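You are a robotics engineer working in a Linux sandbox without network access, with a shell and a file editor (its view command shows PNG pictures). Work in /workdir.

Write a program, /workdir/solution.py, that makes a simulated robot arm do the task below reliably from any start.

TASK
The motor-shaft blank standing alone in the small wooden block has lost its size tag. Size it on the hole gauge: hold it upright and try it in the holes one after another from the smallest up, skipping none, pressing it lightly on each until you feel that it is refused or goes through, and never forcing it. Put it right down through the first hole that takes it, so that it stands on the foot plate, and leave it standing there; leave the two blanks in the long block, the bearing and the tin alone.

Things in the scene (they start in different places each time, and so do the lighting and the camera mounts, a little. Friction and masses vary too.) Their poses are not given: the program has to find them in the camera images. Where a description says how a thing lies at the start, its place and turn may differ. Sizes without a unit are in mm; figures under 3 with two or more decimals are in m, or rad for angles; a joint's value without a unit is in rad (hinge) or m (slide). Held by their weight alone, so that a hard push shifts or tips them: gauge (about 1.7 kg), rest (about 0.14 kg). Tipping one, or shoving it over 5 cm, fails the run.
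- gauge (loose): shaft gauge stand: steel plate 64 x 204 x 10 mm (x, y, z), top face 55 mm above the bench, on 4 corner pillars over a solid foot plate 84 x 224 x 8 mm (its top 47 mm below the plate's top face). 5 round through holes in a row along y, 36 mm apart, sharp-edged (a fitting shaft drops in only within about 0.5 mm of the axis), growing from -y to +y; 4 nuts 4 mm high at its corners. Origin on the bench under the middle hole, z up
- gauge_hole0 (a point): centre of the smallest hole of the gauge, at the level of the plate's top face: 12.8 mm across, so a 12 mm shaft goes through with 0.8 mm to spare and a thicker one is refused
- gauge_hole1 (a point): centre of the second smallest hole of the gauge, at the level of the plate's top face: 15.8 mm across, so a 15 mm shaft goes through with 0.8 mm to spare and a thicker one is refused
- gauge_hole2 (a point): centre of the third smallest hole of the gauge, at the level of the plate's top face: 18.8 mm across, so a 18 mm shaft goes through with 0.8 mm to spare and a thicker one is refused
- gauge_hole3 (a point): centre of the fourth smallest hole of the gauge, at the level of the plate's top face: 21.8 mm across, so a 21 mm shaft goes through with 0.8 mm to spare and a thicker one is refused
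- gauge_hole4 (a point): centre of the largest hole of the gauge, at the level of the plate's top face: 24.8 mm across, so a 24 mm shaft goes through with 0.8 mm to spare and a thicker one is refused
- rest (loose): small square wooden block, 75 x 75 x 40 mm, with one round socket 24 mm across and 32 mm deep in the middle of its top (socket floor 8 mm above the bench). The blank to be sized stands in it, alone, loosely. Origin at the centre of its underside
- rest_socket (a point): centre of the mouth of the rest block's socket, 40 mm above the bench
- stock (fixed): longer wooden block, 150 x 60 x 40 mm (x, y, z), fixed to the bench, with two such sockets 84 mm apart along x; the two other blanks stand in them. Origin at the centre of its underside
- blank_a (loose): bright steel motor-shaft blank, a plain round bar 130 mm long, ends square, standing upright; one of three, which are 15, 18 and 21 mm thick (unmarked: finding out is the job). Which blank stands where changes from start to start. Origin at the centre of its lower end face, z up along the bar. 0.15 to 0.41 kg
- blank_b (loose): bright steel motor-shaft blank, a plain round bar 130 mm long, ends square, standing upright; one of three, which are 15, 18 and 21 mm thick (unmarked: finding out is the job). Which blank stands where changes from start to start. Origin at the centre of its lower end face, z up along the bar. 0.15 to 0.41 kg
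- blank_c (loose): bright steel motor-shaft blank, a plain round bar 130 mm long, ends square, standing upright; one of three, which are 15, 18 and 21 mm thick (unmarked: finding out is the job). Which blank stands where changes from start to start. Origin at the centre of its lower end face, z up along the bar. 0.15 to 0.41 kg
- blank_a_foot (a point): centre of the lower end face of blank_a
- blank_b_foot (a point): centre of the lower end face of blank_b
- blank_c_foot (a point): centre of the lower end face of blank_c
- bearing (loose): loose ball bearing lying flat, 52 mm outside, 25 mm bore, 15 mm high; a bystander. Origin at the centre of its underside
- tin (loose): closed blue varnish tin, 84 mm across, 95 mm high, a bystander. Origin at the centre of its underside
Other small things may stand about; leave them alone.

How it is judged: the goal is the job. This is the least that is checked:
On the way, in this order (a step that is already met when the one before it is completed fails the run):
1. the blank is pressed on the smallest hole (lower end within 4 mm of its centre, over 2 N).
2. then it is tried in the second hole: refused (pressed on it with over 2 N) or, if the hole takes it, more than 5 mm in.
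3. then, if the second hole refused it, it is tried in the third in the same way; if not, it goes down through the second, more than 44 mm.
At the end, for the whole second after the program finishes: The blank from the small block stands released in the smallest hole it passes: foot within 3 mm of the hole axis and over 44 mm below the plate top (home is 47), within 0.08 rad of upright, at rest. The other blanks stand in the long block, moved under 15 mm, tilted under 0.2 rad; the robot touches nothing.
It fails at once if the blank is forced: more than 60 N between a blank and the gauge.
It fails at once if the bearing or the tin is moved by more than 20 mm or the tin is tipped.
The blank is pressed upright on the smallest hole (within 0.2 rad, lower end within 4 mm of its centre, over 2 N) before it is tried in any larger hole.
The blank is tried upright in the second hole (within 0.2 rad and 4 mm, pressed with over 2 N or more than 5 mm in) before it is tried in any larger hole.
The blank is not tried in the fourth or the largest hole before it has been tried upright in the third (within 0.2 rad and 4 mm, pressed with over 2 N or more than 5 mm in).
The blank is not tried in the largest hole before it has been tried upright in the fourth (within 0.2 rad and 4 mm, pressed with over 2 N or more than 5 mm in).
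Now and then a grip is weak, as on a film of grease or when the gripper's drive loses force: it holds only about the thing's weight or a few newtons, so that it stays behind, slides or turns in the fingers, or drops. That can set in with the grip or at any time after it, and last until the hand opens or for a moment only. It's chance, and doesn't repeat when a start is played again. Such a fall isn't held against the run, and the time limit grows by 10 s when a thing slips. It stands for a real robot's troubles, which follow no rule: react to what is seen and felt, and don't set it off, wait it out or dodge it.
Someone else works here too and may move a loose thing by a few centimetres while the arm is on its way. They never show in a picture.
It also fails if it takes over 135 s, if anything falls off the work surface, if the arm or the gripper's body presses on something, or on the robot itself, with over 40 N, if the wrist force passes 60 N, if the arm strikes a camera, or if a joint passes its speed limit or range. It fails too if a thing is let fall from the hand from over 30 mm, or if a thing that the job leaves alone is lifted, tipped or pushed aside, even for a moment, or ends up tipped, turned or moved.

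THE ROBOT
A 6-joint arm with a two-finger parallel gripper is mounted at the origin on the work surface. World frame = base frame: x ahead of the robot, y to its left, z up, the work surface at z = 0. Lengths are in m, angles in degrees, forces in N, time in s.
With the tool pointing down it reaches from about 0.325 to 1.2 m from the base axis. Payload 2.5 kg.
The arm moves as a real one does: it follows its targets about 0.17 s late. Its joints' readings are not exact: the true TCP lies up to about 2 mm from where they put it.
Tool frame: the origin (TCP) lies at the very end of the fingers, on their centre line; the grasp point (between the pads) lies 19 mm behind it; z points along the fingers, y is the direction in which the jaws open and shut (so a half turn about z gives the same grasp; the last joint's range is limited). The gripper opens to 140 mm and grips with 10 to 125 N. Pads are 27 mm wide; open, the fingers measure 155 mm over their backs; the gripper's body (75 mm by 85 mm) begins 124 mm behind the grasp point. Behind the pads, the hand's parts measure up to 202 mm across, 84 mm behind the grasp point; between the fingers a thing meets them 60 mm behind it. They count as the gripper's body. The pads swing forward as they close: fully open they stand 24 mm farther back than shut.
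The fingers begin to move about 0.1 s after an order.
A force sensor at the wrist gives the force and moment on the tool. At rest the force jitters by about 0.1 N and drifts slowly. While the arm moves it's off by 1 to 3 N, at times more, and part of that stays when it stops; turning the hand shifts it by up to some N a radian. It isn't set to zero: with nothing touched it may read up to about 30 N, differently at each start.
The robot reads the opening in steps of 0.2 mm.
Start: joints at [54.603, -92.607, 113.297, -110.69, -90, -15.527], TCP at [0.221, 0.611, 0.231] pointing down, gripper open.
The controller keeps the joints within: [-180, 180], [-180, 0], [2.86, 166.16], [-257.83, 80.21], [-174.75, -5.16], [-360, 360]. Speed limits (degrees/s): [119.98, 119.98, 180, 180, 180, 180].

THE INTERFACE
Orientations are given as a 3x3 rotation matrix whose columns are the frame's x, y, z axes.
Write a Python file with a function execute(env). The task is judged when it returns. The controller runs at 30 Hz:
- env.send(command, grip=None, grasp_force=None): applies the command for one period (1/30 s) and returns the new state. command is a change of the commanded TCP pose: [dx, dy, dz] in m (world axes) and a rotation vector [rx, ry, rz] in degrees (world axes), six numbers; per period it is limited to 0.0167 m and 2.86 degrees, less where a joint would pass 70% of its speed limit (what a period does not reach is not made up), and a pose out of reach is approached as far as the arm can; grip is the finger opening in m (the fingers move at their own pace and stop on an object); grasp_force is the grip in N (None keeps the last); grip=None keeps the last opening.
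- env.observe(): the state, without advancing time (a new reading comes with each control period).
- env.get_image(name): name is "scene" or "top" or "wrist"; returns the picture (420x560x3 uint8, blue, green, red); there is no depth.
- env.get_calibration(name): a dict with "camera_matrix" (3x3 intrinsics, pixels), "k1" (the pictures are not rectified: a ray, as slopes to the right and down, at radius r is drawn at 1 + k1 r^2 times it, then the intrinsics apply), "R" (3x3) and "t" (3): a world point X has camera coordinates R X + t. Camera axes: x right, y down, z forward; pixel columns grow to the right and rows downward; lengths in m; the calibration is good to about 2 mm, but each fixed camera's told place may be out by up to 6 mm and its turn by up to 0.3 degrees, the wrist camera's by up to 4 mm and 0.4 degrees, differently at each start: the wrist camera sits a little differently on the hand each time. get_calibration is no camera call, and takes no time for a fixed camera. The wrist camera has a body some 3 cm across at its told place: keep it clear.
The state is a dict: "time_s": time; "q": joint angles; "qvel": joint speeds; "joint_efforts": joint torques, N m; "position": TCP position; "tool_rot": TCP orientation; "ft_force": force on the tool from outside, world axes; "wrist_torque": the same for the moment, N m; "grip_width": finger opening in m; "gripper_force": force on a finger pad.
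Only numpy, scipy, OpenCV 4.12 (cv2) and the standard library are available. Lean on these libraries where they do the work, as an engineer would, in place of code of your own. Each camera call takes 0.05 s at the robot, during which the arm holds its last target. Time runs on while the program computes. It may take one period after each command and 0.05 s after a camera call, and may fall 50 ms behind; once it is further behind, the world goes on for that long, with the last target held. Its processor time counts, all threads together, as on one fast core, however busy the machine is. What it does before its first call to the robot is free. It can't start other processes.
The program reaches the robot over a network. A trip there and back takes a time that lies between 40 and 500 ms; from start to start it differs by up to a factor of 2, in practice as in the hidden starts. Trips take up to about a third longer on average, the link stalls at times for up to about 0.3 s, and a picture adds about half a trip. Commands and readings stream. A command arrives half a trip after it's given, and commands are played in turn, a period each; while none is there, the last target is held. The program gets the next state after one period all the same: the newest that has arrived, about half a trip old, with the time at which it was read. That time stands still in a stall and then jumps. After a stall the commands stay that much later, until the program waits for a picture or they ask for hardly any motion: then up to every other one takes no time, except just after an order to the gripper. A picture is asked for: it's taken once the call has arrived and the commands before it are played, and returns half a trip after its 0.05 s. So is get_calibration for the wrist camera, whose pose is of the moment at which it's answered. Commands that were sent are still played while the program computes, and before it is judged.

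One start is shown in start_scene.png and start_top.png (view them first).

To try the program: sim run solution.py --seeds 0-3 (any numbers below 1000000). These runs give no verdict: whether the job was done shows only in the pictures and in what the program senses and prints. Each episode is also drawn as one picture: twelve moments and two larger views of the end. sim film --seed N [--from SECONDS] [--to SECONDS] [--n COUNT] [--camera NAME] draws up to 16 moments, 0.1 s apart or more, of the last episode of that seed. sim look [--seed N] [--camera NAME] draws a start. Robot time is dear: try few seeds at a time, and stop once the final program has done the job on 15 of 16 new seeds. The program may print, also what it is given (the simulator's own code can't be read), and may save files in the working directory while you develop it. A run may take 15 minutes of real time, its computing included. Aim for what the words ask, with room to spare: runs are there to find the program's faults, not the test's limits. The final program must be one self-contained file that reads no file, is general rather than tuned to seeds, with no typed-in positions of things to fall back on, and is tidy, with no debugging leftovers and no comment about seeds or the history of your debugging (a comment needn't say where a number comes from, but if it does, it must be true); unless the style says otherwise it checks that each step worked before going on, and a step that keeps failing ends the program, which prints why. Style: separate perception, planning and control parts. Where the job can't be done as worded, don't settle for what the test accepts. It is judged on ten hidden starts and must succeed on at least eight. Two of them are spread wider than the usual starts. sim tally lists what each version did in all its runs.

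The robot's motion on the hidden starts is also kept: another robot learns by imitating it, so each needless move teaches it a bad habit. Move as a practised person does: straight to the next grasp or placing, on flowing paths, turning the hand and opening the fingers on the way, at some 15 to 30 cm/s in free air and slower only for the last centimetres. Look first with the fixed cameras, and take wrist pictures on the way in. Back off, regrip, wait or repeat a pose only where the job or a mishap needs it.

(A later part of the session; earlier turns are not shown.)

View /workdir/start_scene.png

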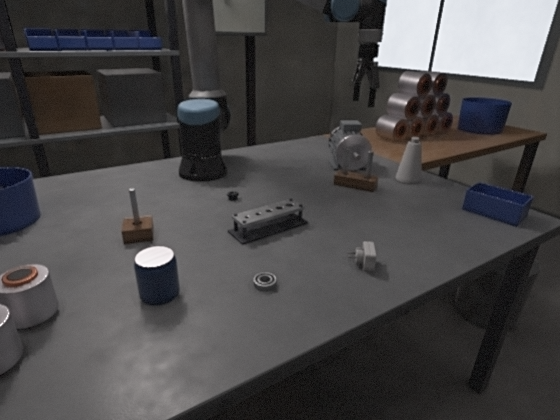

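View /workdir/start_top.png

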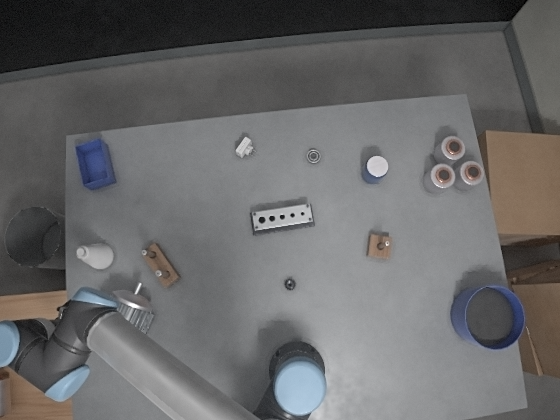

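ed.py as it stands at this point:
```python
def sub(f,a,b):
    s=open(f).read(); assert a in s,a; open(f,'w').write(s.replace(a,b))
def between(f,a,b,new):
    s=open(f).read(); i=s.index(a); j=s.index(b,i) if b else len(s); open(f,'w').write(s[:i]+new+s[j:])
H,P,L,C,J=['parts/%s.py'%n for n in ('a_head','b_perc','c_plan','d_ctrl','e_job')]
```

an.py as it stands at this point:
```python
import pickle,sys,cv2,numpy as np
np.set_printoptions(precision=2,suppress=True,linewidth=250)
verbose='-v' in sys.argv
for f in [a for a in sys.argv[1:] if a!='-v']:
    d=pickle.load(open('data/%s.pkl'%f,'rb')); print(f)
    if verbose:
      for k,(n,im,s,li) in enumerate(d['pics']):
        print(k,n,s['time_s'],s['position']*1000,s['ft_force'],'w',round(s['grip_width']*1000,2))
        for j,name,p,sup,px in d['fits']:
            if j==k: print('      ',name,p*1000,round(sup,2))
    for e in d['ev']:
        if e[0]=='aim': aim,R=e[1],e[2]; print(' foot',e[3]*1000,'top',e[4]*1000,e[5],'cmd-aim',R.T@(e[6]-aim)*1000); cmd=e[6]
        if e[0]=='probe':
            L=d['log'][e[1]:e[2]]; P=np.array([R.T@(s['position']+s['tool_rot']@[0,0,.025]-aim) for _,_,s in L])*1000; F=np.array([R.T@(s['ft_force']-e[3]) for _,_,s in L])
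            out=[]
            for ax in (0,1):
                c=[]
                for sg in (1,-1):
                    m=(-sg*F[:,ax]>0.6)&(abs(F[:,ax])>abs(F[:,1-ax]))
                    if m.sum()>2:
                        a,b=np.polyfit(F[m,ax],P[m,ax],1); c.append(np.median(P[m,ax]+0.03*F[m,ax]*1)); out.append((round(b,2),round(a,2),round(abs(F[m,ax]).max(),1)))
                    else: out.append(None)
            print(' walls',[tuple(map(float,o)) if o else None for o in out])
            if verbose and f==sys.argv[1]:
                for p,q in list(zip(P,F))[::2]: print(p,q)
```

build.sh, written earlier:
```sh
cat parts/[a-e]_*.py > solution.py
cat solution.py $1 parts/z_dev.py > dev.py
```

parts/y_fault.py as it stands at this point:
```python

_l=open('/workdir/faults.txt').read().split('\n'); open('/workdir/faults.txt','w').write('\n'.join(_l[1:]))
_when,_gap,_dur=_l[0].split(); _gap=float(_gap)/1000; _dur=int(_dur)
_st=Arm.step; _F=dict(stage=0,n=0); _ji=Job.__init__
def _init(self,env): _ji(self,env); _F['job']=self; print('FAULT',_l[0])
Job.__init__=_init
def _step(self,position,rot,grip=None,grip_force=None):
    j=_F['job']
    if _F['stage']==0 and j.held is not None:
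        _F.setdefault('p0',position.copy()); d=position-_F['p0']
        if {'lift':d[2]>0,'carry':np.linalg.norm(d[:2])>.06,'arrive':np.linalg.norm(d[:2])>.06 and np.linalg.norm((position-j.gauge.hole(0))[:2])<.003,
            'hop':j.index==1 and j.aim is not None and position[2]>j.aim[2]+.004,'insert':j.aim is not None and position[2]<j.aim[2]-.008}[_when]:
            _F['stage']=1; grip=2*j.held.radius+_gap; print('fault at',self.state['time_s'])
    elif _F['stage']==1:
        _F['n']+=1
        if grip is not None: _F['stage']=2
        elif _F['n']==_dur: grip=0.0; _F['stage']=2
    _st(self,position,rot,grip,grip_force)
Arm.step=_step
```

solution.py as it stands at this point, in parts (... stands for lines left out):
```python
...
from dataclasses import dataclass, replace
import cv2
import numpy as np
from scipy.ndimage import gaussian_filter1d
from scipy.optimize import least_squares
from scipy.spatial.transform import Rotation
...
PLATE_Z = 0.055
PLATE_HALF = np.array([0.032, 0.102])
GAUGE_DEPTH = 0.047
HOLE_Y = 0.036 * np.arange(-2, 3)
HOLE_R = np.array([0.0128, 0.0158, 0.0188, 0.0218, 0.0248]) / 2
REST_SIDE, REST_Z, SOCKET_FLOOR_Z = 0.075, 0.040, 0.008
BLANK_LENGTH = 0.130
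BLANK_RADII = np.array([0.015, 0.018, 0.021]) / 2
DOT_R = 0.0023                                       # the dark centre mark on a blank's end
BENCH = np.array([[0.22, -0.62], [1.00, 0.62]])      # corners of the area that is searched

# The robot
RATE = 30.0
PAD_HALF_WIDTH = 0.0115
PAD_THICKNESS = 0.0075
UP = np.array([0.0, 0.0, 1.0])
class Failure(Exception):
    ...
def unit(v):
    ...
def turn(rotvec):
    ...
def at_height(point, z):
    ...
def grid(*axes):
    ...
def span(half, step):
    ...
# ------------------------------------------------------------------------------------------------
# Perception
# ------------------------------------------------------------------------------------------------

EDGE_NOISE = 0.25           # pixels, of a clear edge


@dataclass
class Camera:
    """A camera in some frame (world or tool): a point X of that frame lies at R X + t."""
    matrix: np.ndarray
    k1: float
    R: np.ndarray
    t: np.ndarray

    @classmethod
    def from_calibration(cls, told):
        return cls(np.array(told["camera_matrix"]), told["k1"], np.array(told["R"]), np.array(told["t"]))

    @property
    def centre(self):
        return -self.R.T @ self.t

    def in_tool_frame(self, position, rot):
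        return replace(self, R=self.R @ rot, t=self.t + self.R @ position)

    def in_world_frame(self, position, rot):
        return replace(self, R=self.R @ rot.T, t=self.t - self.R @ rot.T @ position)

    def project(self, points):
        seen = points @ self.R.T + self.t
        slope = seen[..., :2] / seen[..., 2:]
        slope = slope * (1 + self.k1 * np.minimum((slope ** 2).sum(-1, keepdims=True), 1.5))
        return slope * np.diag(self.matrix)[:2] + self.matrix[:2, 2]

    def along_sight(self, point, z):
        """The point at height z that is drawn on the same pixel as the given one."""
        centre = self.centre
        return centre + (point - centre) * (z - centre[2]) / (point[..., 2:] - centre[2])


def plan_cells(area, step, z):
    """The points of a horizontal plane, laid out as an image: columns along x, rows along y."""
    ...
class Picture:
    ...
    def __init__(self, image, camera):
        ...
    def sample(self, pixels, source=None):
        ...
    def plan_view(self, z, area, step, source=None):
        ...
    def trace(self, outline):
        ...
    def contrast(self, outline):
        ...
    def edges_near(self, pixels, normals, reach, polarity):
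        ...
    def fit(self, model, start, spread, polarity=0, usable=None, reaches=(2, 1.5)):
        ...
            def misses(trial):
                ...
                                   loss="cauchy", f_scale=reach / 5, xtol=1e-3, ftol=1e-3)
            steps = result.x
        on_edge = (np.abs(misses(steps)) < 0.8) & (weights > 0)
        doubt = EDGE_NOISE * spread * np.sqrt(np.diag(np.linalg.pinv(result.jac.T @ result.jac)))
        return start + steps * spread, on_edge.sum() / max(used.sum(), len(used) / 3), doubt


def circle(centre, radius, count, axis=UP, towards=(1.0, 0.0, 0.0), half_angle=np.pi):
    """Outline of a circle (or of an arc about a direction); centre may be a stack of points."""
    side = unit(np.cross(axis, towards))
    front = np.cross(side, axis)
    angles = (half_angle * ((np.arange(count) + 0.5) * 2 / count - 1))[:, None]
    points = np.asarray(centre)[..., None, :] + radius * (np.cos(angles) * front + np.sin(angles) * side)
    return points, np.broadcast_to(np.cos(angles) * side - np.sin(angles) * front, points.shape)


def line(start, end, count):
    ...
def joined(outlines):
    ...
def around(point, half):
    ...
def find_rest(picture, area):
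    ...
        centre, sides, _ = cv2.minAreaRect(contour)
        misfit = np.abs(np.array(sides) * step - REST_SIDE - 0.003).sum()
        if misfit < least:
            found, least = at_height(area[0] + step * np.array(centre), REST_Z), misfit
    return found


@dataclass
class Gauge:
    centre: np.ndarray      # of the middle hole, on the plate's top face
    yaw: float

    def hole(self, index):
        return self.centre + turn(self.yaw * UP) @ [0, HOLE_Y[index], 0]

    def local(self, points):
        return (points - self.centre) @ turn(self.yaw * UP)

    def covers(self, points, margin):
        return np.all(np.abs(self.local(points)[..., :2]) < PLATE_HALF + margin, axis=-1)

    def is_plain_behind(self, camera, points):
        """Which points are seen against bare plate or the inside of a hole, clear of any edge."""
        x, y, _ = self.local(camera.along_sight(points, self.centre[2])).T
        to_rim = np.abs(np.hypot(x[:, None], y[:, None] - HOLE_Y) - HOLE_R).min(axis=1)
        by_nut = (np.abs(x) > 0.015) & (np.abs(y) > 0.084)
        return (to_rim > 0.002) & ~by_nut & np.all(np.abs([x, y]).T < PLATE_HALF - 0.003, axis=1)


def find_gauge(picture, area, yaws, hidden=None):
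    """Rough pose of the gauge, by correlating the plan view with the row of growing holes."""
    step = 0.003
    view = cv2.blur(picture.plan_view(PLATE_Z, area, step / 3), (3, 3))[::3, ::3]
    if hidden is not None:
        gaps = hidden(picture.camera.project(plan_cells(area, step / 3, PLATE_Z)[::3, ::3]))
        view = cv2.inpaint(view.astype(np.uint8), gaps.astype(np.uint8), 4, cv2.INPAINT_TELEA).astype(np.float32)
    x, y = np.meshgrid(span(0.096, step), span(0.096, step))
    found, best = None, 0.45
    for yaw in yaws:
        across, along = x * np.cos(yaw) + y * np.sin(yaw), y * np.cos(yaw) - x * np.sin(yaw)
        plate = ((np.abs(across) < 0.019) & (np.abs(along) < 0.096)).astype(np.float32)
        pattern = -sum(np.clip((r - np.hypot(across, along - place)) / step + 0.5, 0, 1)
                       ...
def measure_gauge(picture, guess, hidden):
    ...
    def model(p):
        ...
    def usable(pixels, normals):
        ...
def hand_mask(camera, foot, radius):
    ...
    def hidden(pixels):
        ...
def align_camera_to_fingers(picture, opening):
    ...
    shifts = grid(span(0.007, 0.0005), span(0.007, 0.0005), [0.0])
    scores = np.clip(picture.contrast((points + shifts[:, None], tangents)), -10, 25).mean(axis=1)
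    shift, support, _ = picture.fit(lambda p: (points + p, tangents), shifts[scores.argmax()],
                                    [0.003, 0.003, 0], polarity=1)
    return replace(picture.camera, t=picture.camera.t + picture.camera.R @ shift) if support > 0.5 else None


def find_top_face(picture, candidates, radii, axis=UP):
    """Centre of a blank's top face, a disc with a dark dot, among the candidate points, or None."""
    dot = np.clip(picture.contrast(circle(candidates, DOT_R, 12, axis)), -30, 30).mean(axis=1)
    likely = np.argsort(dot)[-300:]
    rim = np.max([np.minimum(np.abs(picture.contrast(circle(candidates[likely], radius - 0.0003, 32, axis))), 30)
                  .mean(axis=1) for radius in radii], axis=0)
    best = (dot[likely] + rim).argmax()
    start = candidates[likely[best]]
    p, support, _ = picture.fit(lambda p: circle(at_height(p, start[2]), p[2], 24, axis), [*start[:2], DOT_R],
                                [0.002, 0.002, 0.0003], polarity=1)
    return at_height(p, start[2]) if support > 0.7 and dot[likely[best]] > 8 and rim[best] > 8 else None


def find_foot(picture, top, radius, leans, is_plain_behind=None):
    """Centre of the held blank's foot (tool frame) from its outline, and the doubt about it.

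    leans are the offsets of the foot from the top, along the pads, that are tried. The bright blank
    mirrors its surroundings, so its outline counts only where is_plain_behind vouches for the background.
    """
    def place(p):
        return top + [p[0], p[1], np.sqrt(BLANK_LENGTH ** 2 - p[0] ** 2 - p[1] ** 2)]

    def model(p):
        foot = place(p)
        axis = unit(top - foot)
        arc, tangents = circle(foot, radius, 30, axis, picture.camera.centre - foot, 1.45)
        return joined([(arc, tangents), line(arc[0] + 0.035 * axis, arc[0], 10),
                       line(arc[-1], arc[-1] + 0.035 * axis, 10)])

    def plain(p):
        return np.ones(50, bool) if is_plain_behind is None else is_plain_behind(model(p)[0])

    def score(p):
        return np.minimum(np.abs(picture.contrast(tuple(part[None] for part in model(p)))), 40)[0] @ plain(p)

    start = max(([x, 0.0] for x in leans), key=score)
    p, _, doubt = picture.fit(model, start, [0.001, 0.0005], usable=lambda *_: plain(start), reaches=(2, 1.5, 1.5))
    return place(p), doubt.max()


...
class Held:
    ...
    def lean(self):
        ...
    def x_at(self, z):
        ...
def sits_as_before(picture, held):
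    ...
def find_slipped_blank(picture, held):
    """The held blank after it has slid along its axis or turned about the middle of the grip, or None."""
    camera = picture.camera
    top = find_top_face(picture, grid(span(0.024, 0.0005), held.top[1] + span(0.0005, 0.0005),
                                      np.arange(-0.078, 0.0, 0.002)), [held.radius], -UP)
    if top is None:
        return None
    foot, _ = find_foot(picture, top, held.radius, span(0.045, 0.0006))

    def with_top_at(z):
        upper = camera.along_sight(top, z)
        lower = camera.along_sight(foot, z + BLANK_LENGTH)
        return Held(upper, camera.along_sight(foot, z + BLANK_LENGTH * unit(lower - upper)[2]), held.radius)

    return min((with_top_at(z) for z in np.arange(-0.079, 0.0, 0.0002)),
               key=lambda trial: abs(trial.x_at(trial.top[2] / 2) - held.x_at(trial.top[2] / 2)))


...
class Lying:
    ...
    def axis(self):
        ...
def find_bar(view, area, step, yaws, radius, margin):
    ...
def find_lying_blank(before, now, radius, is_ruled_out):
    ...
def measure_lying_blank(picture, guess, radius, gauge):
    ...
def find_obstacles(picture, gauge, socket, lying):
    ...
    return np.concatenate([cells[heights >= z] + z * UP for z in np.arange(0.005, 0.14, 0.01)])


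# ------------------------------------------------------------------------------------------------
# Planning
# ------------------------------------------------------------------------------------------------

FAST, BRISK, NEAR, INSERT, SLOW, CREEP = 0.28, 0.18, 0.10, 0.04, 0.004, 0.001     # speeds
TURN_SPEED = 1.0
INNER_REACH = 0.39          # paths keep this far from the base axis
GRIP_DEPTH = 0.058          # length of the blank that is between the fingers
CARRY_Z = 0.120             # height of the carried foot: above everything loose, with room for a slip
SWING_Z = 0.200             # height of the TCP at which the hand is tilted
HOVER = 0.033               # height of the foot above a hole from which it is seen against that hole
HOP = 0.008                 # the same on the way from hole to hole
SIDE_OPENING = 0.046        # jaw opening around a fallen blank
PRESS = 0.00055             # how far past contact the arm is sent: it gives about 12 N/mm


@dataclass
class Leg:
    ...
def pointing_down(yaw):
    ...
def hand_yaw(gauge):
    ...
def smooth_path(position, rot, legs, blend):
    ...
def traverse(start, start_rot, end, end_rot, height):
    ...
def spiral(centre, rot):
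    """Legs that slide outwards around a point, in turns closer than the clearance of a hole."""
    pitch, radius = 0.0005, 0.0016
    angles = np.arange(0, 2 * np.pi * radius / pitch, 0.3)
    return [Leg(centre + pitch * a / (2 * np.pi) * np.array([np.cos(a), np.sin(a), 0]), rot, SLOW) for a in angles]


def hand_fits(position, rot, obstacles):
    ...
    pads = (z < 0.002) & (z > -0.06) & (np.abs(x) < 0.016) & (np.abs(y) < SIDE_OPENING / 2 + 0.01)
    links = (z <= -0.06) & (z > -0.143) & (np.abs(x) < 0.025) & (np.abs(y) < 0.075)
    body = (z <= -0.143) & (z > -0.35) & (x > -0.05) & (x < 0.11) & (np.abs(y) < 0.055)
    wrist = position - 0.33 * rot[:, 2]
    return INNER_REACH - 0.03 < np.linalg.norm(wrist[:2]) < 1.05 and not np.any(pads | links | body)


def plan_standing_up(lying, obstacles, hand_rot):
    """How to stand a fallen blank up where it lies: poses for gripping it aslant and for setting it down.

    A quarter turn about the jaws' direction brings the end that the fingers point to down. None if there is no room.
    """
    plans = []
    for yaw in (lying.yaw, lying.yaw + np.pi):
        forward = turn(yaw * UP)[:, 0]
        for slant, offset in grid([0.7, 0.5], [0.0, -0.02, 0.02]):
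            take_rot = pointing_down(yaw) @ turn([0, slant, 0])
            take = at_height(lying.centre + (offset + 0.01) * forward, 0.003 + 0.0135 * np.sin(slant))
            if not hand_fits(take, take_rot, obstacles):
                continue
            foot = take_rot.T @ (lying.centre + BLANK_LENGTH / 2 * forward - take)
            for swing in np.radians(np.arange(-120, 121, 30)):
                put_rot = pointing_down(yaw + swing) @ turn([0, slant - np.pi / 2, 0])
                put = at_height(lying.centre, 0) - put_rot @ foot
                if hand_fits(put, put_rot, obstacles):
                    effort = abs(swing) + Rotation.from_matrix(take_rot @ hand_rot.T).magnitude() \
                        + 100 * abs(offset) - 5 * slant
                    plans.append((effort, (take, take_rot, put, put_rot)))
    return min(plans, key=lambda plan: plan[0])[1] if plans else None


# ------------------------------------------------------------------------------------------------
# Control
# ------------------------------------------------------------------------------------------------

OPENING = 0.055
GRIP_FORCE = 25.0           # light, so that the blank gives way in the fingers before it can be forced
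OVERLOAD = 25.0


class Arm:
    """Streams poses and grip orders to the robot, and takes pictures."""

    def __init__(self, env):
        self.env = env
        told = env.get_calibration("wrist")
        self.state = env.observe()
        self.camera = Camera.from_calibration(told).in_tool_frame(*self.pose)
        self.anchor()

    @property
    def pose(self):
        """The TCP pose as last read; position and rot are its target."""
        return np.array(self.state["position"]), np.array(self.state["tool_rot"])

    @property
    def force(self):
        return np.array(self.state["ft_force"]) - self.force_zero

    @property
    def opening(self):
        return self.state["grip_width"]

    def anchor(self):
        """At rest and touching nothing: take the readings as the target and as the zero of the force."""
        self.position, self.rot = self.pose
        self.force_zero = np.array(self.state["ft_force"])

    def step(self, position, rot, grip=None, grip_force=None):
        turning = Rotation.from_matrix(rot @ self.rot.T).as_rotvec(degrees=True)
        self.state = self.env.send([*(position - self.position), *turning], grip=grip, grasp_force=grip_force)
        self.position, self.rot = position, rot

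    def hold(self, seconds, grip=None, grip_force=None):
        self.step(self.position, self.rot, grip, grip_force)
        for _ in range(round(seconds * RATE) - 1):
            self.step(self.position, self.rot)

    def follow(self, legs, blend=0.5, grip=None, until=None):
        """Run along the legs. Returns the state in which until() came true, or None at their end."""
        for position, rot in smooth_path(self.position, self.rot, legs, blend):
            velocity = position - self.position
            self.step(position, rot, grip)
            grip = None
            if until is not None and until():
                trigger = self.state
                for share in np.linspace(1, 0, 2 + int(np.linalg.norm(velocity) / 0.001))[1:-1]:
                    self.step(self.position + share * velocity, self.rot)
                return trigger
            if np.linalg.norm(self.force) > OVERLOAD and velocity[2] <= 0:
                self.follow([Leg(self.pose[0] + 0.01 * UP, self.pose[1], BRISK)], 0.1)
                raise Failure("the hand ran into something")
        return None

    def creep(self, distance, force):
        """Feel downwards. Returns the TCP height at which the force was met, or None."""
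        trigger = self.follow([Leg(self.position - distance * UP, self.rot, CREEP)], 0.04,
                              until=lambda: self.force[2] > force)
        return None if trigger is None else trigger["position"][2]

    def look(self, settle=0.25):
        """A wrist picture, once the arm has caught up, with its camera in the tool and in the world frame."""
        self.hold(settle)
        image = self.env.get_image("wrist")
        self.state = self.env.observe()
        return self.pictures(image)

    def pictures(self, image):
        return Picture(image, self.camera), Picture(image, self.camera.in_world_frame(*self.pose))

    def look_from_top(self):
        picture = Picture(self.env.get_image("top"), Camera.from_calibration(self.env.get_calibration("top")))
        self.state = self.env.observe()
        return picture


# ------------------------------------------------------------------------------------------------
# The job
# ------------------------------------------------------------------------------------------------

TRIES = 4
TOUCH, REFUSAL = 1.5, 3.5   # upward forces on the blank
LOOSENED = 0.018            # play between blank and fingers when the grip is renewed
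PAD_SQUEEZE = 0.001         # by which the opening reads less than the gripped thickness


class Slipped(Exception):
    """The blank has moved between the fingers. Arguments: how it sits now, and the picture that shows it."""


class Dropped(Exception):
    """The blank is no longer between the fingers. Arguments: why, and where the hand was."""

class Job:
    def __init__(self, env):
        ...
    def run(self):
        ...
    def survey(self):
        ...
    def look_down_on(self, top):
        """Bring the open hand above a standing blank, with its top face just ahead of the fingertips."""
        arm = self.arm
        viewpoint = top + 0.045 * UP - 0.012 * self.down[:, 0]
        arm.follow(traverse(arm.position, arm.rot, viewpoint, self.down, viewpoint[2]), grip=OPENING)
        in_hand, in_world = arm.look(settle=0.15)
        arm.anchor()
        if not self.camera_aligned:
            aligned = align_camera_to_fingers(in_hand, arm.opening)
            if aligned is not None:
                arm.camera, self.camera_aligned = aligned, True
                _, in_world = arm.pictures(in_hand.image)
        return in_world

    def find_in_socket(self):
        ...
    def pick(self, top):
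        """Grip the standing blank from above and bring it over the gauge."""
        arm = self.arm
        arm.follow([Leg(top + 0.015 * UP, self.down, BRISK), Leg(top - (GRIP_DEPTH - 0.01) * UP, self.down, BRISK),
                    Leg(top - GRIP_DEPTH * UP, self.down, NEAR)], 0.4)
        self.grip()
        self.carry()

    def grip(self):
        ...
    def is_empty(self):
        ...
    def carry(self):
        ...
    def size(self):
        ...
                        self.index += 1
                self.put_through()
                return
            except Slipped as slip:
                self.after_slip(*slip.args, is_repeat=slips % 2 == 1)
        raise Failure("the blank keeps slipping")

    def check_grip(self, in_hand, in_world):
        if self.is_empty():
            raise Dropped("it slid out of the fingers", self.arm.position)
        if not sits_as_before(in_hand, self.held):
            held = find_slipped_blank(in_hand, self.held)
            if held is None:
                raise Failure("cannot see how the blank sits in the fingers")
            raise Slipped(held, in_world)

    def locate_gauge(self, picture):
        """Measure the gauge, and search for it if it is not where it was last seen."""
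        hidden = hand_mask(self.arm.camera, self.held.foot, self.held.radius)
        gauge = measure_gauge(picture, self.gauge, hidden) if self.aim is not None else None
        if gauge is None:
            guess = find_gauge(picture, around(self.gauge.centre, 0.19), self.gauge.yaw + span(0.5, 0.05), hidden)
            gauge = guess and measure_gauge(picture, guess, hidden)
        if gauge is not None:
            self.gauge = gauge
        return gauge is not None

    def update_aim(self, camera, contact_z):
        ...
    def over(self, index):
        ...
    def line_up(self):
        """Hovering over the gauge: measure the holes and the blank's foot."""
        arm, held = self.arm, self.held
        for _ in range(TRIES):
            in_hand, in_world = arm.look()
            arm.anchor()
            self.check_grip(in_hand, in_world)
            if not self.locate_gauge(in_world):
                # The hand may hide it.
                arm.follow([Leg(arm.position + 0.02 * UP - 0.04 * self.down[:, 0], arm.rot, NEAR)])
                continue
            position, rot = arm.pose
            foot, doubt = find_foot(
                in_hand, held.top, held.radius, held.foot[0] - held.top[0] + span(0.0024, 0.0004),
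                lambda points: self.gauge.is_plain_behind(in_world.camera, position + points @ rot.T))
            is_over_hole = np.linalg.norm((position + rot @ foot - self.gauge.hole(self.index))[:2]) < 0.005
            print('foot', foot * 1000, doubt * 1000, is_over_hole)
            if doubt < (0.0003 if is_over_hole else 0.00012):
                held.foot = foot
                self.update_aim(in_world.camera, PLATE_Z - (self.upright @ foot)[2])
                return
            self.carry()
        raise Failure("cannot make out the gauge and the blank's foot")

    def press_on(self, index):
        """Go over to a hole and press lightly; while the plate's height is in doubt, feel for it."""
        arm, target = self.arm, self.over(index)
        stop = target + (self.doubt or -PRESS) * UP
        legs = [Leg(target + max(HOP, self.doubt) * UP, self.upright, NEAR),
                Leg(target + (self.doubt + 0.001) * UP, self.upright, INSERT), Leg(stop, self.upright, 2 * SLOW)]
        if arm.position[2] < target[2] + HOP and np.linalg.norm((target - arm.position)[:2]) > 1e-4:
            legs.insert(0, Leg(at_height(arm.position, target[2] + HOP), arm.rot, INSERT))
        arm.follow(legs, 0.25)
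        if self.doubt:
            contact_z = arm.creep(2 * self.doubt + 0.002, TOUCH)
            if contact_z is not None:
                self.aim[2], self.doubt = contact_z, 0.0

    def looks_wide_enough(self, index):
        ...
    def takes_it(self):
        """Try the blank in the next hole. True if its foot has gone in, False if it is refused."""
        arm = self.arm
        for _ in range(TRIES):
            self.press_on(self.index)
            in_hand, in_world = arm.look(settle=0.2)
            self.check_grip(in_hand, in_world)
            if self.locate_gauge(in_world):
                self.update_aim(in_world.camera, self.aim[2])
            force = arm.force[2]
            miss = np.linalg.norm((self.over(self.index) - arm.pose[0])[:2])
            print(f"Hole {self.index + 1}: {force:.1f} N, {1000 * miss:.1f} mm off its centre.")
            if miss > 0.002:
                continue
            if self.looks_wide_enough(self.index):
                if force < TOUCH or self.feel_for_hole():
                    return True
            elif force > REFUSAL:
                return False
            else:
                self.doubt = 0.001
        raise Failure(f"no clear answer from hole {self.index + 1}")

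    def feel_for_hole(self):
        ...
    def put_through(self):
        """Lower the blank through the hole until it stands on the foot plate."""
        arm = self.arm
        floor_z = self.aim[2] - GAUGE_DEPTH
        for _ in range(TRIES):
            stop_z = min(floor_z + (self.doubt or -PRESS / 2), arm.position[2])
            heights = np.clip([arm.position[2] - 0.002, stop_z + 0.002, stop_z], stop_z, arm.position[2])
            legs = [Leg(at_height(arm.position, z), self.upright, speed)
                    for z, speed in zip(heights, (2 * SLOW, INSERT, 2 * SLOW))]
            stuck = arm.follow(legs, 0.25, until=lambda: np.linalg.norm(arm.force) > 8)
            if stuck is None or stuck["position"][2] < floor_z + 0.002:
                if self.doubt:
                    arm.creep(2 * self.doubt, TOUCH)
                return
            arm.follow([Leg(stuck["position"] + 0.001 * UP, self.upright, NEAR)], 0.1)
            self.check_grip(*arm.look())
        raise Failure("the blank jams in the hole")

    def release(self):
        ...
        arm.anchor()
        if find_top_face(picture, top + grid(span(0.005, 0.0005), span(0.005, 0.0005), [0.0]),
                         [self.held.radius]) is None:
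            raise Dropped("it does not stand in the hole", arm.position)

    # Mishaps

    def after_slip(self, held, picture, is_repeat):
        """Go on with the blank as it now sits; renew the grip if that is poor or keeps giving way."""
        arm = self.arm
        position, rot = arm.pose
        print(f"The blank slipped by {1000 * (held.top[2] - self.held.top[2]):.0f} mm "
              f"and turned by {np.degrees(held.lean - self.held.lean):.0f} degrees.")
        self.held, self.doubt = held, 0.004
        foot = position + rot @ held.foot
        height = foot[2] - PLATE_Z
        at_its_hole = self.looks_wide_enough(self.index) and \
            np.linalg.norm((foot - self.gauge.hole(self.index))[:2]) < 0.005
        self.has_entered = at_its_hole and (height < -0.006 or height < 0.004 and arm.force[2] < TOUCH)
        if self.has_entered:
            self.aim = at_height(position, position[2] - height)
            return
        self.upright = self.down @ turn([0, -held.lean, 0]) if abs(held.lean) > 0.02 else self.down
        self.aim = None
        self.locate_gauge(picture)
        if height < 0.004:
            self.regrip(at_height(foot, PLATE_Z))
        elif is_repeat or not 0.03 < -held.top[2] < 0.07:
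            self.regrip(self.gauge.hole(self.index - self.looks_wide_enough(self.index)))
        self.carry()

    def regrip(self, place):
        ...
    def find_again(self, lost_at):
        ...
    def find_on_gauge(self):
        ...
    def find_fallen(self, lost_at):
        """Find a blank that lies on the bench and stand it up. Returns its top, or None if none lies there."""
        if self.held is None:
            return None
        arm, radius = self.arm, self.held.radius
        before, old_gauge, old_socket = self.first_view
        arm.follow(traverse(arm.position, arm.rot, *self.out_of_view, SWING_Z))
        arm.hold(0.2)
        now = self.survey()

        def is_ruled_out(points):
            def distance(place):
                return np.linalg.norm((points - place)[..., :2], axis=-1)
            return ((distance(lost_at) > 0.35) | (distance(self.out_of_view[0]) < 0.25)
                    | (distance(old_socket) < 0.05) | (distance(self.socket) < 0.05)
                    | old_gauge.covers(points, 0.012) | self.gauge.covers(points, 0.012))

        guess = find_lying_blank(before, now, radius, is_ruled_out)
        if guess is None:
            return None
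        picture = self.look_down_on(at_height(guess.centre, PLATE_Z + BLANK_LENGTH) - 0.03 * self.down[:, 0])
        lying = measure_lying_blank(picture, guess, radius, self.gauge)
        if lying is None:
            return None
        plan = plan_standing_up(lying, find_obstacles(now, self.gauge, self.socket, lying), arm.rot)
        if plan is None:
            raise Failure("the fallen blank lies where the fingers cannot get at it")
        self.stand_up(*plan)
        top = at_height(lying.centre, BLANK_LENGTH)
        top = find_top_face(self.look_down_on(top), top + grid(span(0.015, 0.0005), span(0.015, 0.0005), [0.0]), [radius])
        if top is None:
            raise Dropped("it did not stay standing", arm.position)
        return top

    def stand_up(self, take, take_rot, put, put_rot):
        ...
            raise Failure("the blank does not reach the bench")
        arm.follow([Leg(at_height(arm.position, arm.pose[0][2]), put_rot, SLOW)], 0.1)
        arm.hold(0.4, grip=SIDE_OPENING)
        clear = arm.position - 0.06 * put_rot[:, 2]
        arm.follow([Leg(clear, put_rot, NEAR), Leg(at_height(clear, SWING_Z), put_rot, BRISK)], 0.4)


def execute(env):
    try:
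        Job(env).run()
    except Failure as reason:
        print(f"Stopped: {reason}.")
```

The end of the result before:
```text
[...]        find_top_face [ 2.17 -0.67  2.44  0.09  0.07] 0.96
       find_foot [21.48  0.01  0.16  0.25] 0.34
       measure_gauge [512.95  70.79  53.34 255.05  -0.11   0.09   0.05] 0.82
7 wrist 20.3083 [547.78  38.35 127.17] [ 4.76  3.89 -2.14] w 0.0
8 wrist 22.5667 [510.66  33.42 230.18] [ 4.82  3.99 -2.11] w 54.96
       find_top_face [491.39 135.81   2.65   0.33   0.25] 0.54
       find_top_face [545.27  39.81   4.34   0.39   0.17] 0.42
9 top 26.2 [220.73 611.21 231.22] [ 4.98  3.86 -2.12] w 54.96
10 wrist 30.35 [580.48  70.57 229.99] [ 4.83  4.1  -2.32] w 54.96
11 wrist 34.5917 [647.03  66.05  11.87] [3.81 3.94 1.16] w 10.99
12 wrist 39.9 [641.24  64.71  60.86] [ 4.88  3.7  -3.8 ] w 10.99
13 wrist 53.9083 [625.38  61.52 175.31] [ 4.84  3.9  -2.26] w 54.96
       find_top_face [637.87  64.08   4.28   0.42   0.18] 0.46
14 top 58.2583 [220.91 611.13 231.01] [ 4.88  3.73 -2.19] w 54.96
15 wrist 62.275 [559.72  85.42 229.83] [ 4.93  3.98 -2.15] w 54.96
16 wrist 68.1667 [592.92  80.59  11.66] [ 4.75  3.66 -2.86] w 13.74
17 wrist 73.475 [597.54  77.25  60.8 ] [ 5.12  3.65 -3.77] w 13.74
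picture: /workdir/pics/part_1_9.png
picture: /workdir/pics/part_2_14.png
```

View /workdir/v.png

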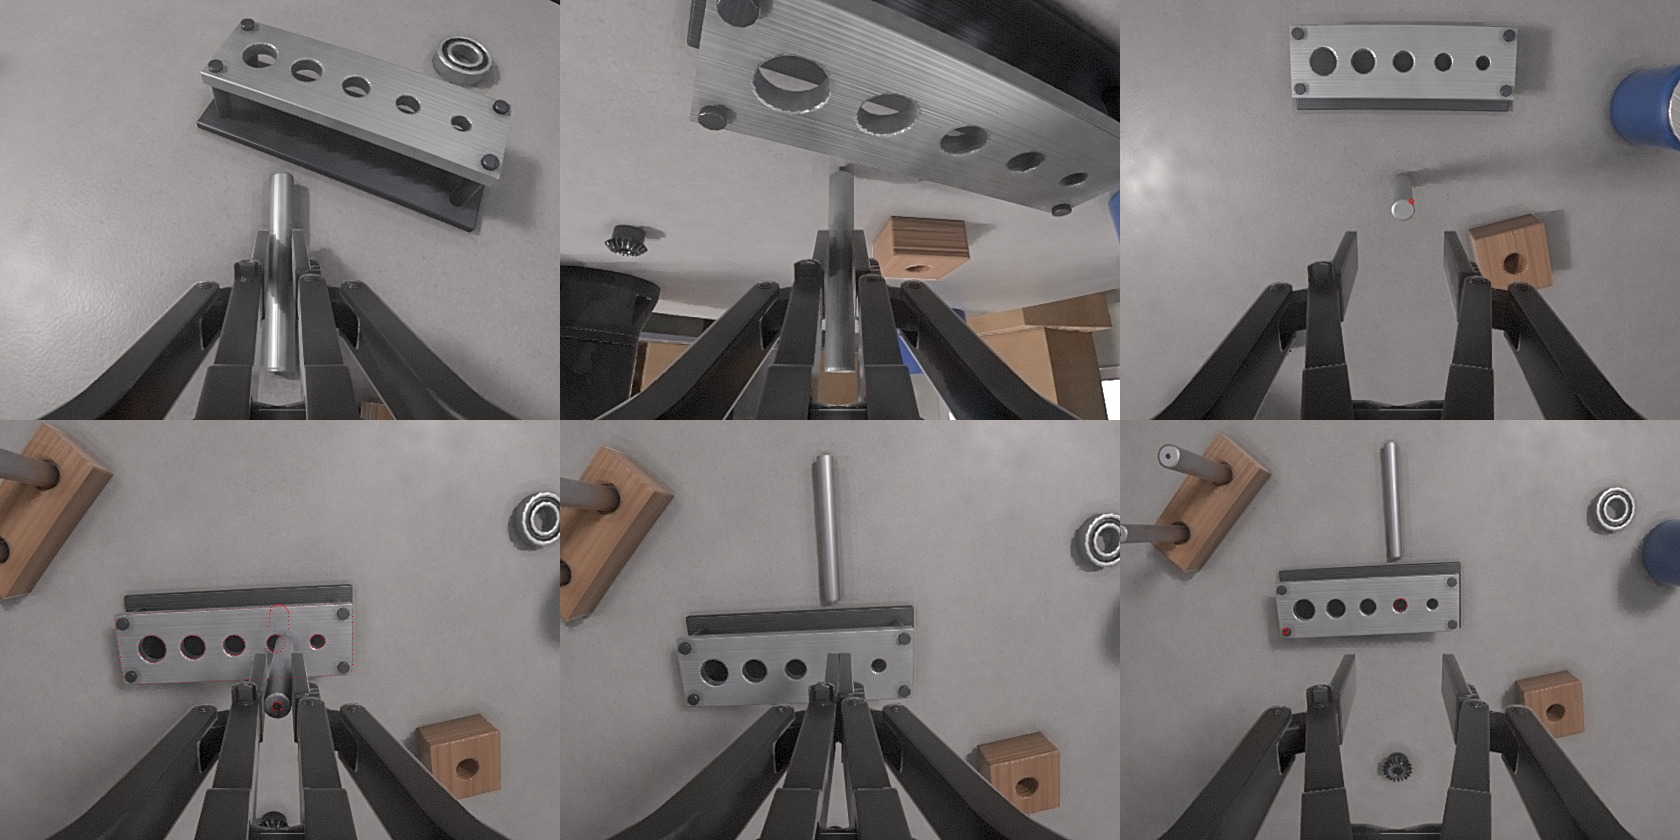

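```bash
cd /workdir; python3 - <<'E'
from ed import *
between(P,'def find_foot','@dataclass\nclass Lying','''@dataclass
class Held:
    """The blank between the fingers: its two ends in the tool frame."""
    top: np.ndarray
    foot: np.ndarray
    radius: float

    @property
    def lean(self):
        """Its angle to the fingers, about the direction in which the jaws shut."""
        return np.arctan2(self.foot[0] - self.top[0], self.foot[2] - self.top[2])

    def lower_outline(self, camera):
        """The near half of its foot's rim, and the sides above that."""
        axis = unit(self.top - self.foot)
        arc, tangents = circle(self.foot, self.radius, 30, axis, camera.centre - self.foot, 1.45)
        return joined([(arc, tangents), line(arc[0] + 0.035 * axis, arc[0], 10),
                       line(arc[-1], arc[-1] + 0.035 * axis, 10)])

    def evidence(self, picture, is_plain_behind):
        """How clearly the picture shows the foot here.

        The bright blank mirrors its surroundings, so its outline counts only against a plain background.
        """
        points, tangents = self.lower_outline(picture.camera)
        contrast = np.abs(picture.contrast((points[None], tangents[None])))[0]
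        return np.mean(np.clip(contrast - 3, 0, 40) * is_plain_behind(points))


def measure_foot(picture, held, is_plain_behind):
    """The held blank with its foot fitted to the picture, and the doubt about the foot's place."""
    def moved(p):
        return replace(held, foot=held.foot + [p[0], p[1], 0])

    start = max(([x, 0.0] for x in span(0.0028, 0.0004)), key=lambda p: moved(p).evidence(picture, is_plain_behind))
    plain = is_plain_behind(moved(start).lower_outline(picture.camera)[0])
    p, _, doubt = picture.fit(lambda p: moved(p).lower_outline(picture.camera), start, [0.001, 0.0005],
                              usable=lambda *_: plain, reaches=(2, 1.5, 1.5))
    return moved(p), doubt.max()


def sits_as_before(picture, held):
    """Whether the held blank's top face is still where it was."""
    top = find_top_face(picture, held.top + grid(span(0.002, 0.0005), span(0.001, 0.0005), [0.0]), [held.radius], -UP)
    return top is not None and np.linalg.norm(top - held.top) < 0.0004


def find_slipped_blank(picture, held, is_plain_behind):
    """The held blank after it has slid along its axis and turned about the middle of the grip, or None."""
    top = find_top_face(picture, grid(span(0.024, 0.0005), held.top[1] + span(0.0005, 0.0005),
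                                      np.arange(-0.078, 0.0, 0.002)), [held.radius], -UP)
    if top is None:
        return None
    pivot_x = held.top[0] - held.top[2] / 2 * np.tan(held.lean)
    at_tips = picture.camera.along_sight(top, 0.0)
    sight = picture.camera.along_sight(top, 1.0) - at_tips
    trials = []
    for lean in held.lean + span(0.4, 0.004):
        z = (pivot_x - at_tips[0]) / (sight[0] - np.tan(lean) / 2)
        if -0.085 < z < 0:
            upper = at_tips + z * sight
            length = [BLANK_LENGTH * np.sin(lean), held.foot[1] - held.top[1], BLANK_LENGTH * np.cos(lean)]
            trials.append(Held(upper, upper + length, held.radius))
    return max(trials, default=None,
               key=lambda trial: trial.evidence(picture, is_plain_behind) - 12 * abs(trial.lean - held.lean))


''')
sub(P,'''    def is_plain_behind(self, camera, points):
        """Which points are seen against bare plate or the inside of a hole, clear of any edge."""
''','''    def is_plain_behind(self, points, camera):
        """Which points are seen against bare plate or the inside of a hole, clear of any edge."""
''')
between(P,'def find_top_face','    dot = np.clip','''def find_top_face(picture, candidates, radii, axis=UP):
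    """Centre of a blank's top face, a disc with a dark dot, among the candidate points, or None."""
''')
between(P,'    p, support, _ = picture.fit(lambda p: circle(at_height','@dataclass\nclass Held','''    in_face = np.linalg.svd([axis])[2][1:]
    p, support, _ = picture.fit(lambda p: dot_outline(start + p[:2] @ in_face, p[2]), [0, 0, DOT_R],
                                [0.002, 0.002, 0.0003], polarity=1)
    is_clear = support > 0.7 and dot[likely[best]] > 8 and rim[best] > 8 and abs(p[2] - DOT_R) < 0.0005
    return start + p[:2] @ in_face if is_clear else None


''')
sub(P,'dot_outline(start + p[:2] @ in_face, p[2])','circle(start + p[:2] @ in_face, p[2], 24, axis)')
sub(P,'''towards=(1.0, 0.0, 0.0), half_angle=np.pi):''','''towards=(1.0, 1.0, 1.0), half_angle=np.pi):''')
sub(H,'DOT_R = 0.0023                                       # the dark centre mark on a blank\'s end','DOT_R = 0.0024                                       # the dark centre mark on a blank\'s upper end')

between(L,'def plan_standing_up',None,'''@dataclass
class StandingUp:
    """TCP poses for standing a fallen blank up where it lies."""
    view: np.ndarray        # from which the end that will be on top is seen, the hand turned as for take
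    take: np.ndarray
    take_rot: np.ndarray
    put: np.ndarray
    put_rot: np.ndarray
    effort: float


def plan_standing_up(lying, obstacles):
    """The easiest way to grip a blank aslant and turn the end that its axis points to down, or None."""
    plans = []
    for slant, offset in grid([0.7, 0.5, 0.3], [0.0, -0.02, 0.02]):
        take_rot = pointing_down(lying.yaw + np.pi) @ turn([0, -slant, 0])
        take = at_height(lying.centre + (offset + 0.01) * lying.axis, 0.003 + 0.0135 * np.sin(slant))
        view = lying.centre - BLANK_LENGTH / 2 * lying.axis - 0.08 * take_rot[:, 2]
        if not (hand_fits(take, take_rot, obstacles) and hand_fits(view, take_rot, obstacles)):
            continue
        foot = take_rot.T @ (lying.centre + BLANK_LENGTH / 2 * lying.axis - take)
        for swing in np.radians(np.arange(-120, 121, 30)):
            put_rot = pointing_down(lying.yaw + np.pi + swing) @ turn([0, np.pi / 2 - slant, 0])
            put = at_height(lying.centre, 0) - put_rot @ foot
            if hand_fits(put, put_rot, obstacles):
                plans.append(StandingUp(view, take, take_rot, put, put_rot, abs(swing) + 100 * abs(offset) - 10 * slant))
    return min(plans, key=lambda plan: plan.effort, default=None)


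''')
sub(L,'HOP = 0.008  ','HOP = 0.0035 ')
between(J,'        plan = plan_standing_up','def execute','''        self.stand_up(self.choose_end(lying, find_obstacles(now, self.gauge, self.socket, lying)))
        top = at_height(lying.centre, BLANK_LENGTH)
        return find_top_face(self.look_down_on(top), top + grid(span(0.015, 0.0005), span(0.015, 0.0005), [0.0]),
                             [radius])

    def choose_end(self, lying, obstacles):
        """Look at the ends of the fallen blank, and return the plan that brings the marked one to the top."""
        arm = self.arm
        for way in sorted((lying, replace(lying, yaw=lying.yaw + np.pi)), key=lambda way: way.axis @ self.down[:, 0]):
            plan = plan_standing_up(way, obstacles)
            if plan is None:
                continue
            arm.follow([Leg(at_height(arm.position, SWING_Z), arm.rot, BRISK),
                        Leg(at_height(plan.view, SWING_Z), plan.take_rot, FAST),
                        Leg(plan.view, plan.take_rot, BRISK)], grip=SIDE_OPENING)
            places = grid(span(0.008, 0.0005) - BLANK_LENGTH / 2, span(0.008, 0.0005), [0.0]) @ turn(-way.yaw * UP)
            if find_top_face(arm.look()[1], way.centre + places, [self.held.radius], -way.axis) is not None:
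                return plan
        raise Failure("the fallen blank lies where the hand cannot stand it up the right way")

    def stand_up(self, plan):
        arm = self.arm
        arm.follow([Leg(plan.take + 0.035 * UP, plan.take_rot, BRISK), Leg(plan.take, plan.take_rot, INSERT)])
        arm.hold(0.5, grip=0.0, grip_force=TIP_GRIP_FORCE)
        arm.follow([Leg(at_height(plan.take, SWING_Z), plan.take_rot, BRISK),
                    Leg(at_height(plan.put, SWING_Z), plan.put_rot, BRISK),
                    Leg(plan.put + 0.005 * UP, plan.put_rot, NEAR)], until=self.is_empty)
        arm.hold(1.0)
        if self.is_empty():
            arm.follow([Leg(at_height(arm.position, SWING_Z), arm.rot, BRISK)])
            raise Dropped("it got away while being stood up", arm.position)
        arm.anchor()
        if arm.creep(0.014, TOUCH) is None:
            raise Failure("the blank does not reach the bench")
        arm.ease_off()
        arm.hold(0.4, grip=SIDE_OPENING)
        clear = arm.position - 0.06 * arm.rot[:, 2]
        arm.follow([Leg(clear, arm.rot, NEAR), Leg(at_height(clear, SWING_Z), arm.rot, BRISK)], 0.4)


''')
sub(C,'OVERLOAD = 25.0','TIP_GRIP_FORCE = 40.0       # for a fallen blank, which only the corners of the pads reach\nOVERLOAD = 25.0')
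between(C,'            if np.linalg.norm(self.force) > OVERLOAD','    def creep','''        return None

    def ease_off(self):
        """Take the load off a contact, by making the height that has been reached the target."""
        self.follow([Leg(at_height(self.position, self.pose[0][2]), self.rot, INSERT)], 0.1)

''')
sub(C,'OVERLOAD = 25.0\n','OVERLOAD = 15.0             # a force that no step of the job should meet\n')
sub(C,'    def anchor(self):','''    def is_overloaded(self):
        return np.linalg.norm(self.force) > OVERLOAD

    def anchor(self):''')
sub(J,'''        arm.follow([Leg(top + 0.015 * UP, self.down, BRISK), Leg(top - (GRIP_DEPTH - 0.01) * UP, self.down, BRISK),
                    Leg(top - GRIP_DEPTH * UP, self.down, NEAR)], 0.4)
''','''        legs = [Leg(top + 0.015 * UP, self.down, BRISK), Leg(top - (GRIP_DEPTH - 0.01) * UP, self.down, BRISK),
                Leg(top - GRIP_DEPTH * UP, self.down, NEAR)]
        if arm.follow(legs, 0.4, until=arm.is_overloaded) is not None:
            arm.follow(legs[:1], 0.1)
            raise Dropped("the fingers ran into something on the way down", top)
''')
between(J,'    def check_grip','    def locate_gauge','''    def check_grip(self, in_hand, in_world):
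        if self.is_empty():
            raise Dropped("it slid out of the fingers", self.arm.position)
        if not sits_as_before(in_hand, self.held):
            raise Slipped(in_hand, in_world)

    def background_test(self, in_world):
        """A test for the points of the tool frame that the picture shows against a plain part of the gauge."""
        position, rot = self.arm.pose
        return lambda points: self.gauge.is_plain_behind(position + points @ rot.T, in_world.camera)

''')
between(J,'            position, rot = arm.pose\n            foot, doubt','            self.carry()\n        raise Failure("cannot make','''            held, doubt = measure_foot(in_hand, self.held, self.background_test(in_world))
            foot = arm.position + arm.rot @ held.foot
            is_over_hole = np.linalg.norm((foot - self.gauge.hole(self.index))[:2]) < 0.005
            if doubt < (0.0003 if is_over_hole else 0.00012):
                self.held = held
                self.update_aim(in_world.camera, PLATE_Z - (self.upright @ held.foot)[2])
                return
''')
sub(J,'arm, held = self.arm, self.held\n','arm = self.arm\n')
between(J,'        stop = target + (self.doubt','        if self.doubt:\n            contact_z','''        legs = [Leg(target + (self.doubt + HOP) * UP, self.upright, NEAR),
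                Leg(target + (self.doubt + 0.001) * UP, self.upright, GENTLE),
                Leg(target + (self.doubt or -PRESS) * UP, self.upright, SLOW)]
        if arm.position[2] < target[2] + HOP:
            legs.insert(0, Leg(at_height(arm.position, legs[0].position[2]), arm.rot, GENTLE))
        if arm.follow(legs, 0.25, until=arm.is_overloaded) is not None:
            arm.ease_off()
        el''')
sub(J,'el        if self.doubt','elif self.doubt')
sub(L,'FAST, BRISK, NEAR, INSERT, SLOW, CREEP = 0.28, 0.18, 0.10, 0.04, 0.004, 0.001     # speeds','FAST, BRISK, NEAR, INSERT, GENTLE, SLOW, CREEP = 0.28, 0.18, 0.10, 0.04, 0.016, 0.006, 0.001     # speeds')
sub(L,'rot, SLOW) for a','rot, 0.004) for a')
s=open(J).read().replace('2 * SLOW','SLOW');open(J,'w').write(s)
sub(J,'if miss > 0.002:','if miss > 0.0025:')
between(J,'    def after_slip','        self.held, self.doubt','''    def after_slip(self, in_hand, in_world, is_repeat):
        """Go on with the blank as it now sits; renew the grip if that is poor or keeps giving way."""
        arm = self.arm
        position, rot = arm.pose
        is_touching = arm.force[2] > TOUCH
        self.locate_gauge(in_world)
        held = find_slipped_blank(in_hand, self.held, self.background_test(in_world))
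        if held is None:
            raise Failure("cannot see how the blank sits in the fingers")
        print(f"The blank slipped by {1000 * (held.top[2] - self.held.top[2]):.0f} mm "
              f"and turned by {np.degrees(held.lean - self.held.lean):.0f} degrees.")
        arm.ease_off()
''')
sub(J,'height < 0.004 and arm.force[2] < TOUCH)','height < 0.004 and not is_touching)')
sub(J,'        self.locate_gauge(picture)\n        if height','        if height')
sub(J,'Arguments: how it sits now, and the picture that shows it.','Arguments: the picture in the tool and in the world frame.')
E
sh build.sh parts/y_fault.py;  printf 'hop 0.5 4\ncarry 0.5 12\nhop 0.0 999\n' > faults.txt; for s in 16 9 14; do sim run dev.py --seeds $s | grep -v '^1 run'; done
```

```text
seed 16: ran (23.59 s, 0.65 s of it while the program computed)
  peaks (forces smoothed over 0.04 s; joint_speed as a share of its limit): {'wrist_N': 4.8, 'joint_speed': 0.36}; upsets: ['gauge was moved 20 mm at 3.2 s']
  printed:
    FAULT hop 0.5 4
    Hole 1: 6.5 N, 0.7 mm off its centre.
    Hole 2: 0.1 N, 0.1 mm off its centre.
    fault at 21.05
    Done: the blank stands in the 15.8 mm hole.
    r_024086
seed 16 drawn, picture: /workdir/pics/film_23_16.png
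seed 9: ran (29.89 s, 1.22 s of it while the program computed)
  peaks (forces smoothed over 0.04 s; joint_speed as a share of its limit): {'wrist_N': 4.36, 'joint_speed': 0.36}; upsets: ['gauge was moved 22 mm at 10.3 s']
  printed:
    FAULT carry 0.5 12
    fault at 8.9667
    Lost the blank: it slid out of the fingers.
    Stopped: the fallen blank lies where the hand cannot stand it up the right way.
    r_017510
seed 9 drawn, picture: /workdir/pics/film_24_9.png
seed 14: ran (23.28 s, 0.6 s of it while the program computed)
  peaks (forces smoothed over 0.04 s; joint_speed as a share of its limit): {'wrist_N': 5.48, 'joint_speed': 0.37}
  printed:
    FAULT hop 0.0 999
    Hole 1: 7.1 N, 0.7 mm off its centre.
    Hole 2: 0.2 N, 0.3 mm off its centre.
    fault at 20.3083
    Done: the blank stands in the 15.8 mm hole.
    r_012364
seed 14 drawn, picture: /workdir/pics/film_25_14.png
```

```bash
cd /workdir; sed -i 's/j.aim\[2\]+.004/j.aim[2]+.002/' parts/y_fault.py; python3 an.py -v r_017510 | cut -c1-150; python3 -c "
import pickle,cv2,numpy as np
T=[]
d=pickle.load(open('data/r_017510.pkl','rb')); r=[]
for k in range(4,len(d['pics'])):
        v=d['pics'][k][1].copy()
        r.append(v if k==4 else cv2.resize(v[150:290,190:376],(560,420),interpolation=cv2.INTER_CUBIC))
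cv2.imwrite('v.png',np.hstack(r))"
```

View /workdir/v.png

```text
r_017510
0 top 0.8333 [220.96 611.3  231.18] [-3.99 -2.67 -5.64] w 139.92
1 wrist 5.8667 [ 452.13 -253.7   183.07] [-4.47 -3.24 -5.72] w 54.96
       align_camera_to_fingers [1.29 1.74 0.   0.06 0.1 ] 1.0
       find_top_face [-0.28  0.7   2.4   0.08  0.08] 1.0
2 wrist 7.9333 [ 458.51 -258.91   80.19] [-5.3  -2.49 -1.51] w 17.18
       find_top_face [-0.11  0.03  2.53  0.08  0.08] 1.0
3 top 15.0333 [221.05 611.05 231.13] [-3.8  -2.62 -5.74] w 54.96
4 wrist 19.65 [ 484.8  -133.44  229.94] [-4.6  -3.5  -5.83] w 54.96
5 wrist 22.5333 [595.72 -58.6   79.25] [-4.2  -3.04 -5.76] w 46.03
       find_top_face [ 0.74 -1.73  2.5   0.41  0.44] 0.42
6 wrist 28.4 [ 417.87 -187.86   70.31] [-5.4  -1.95 -5.85] w 46.03
       find_top_face [-0.64 -0.55  2.49  0.32  0.45] 0.42
```

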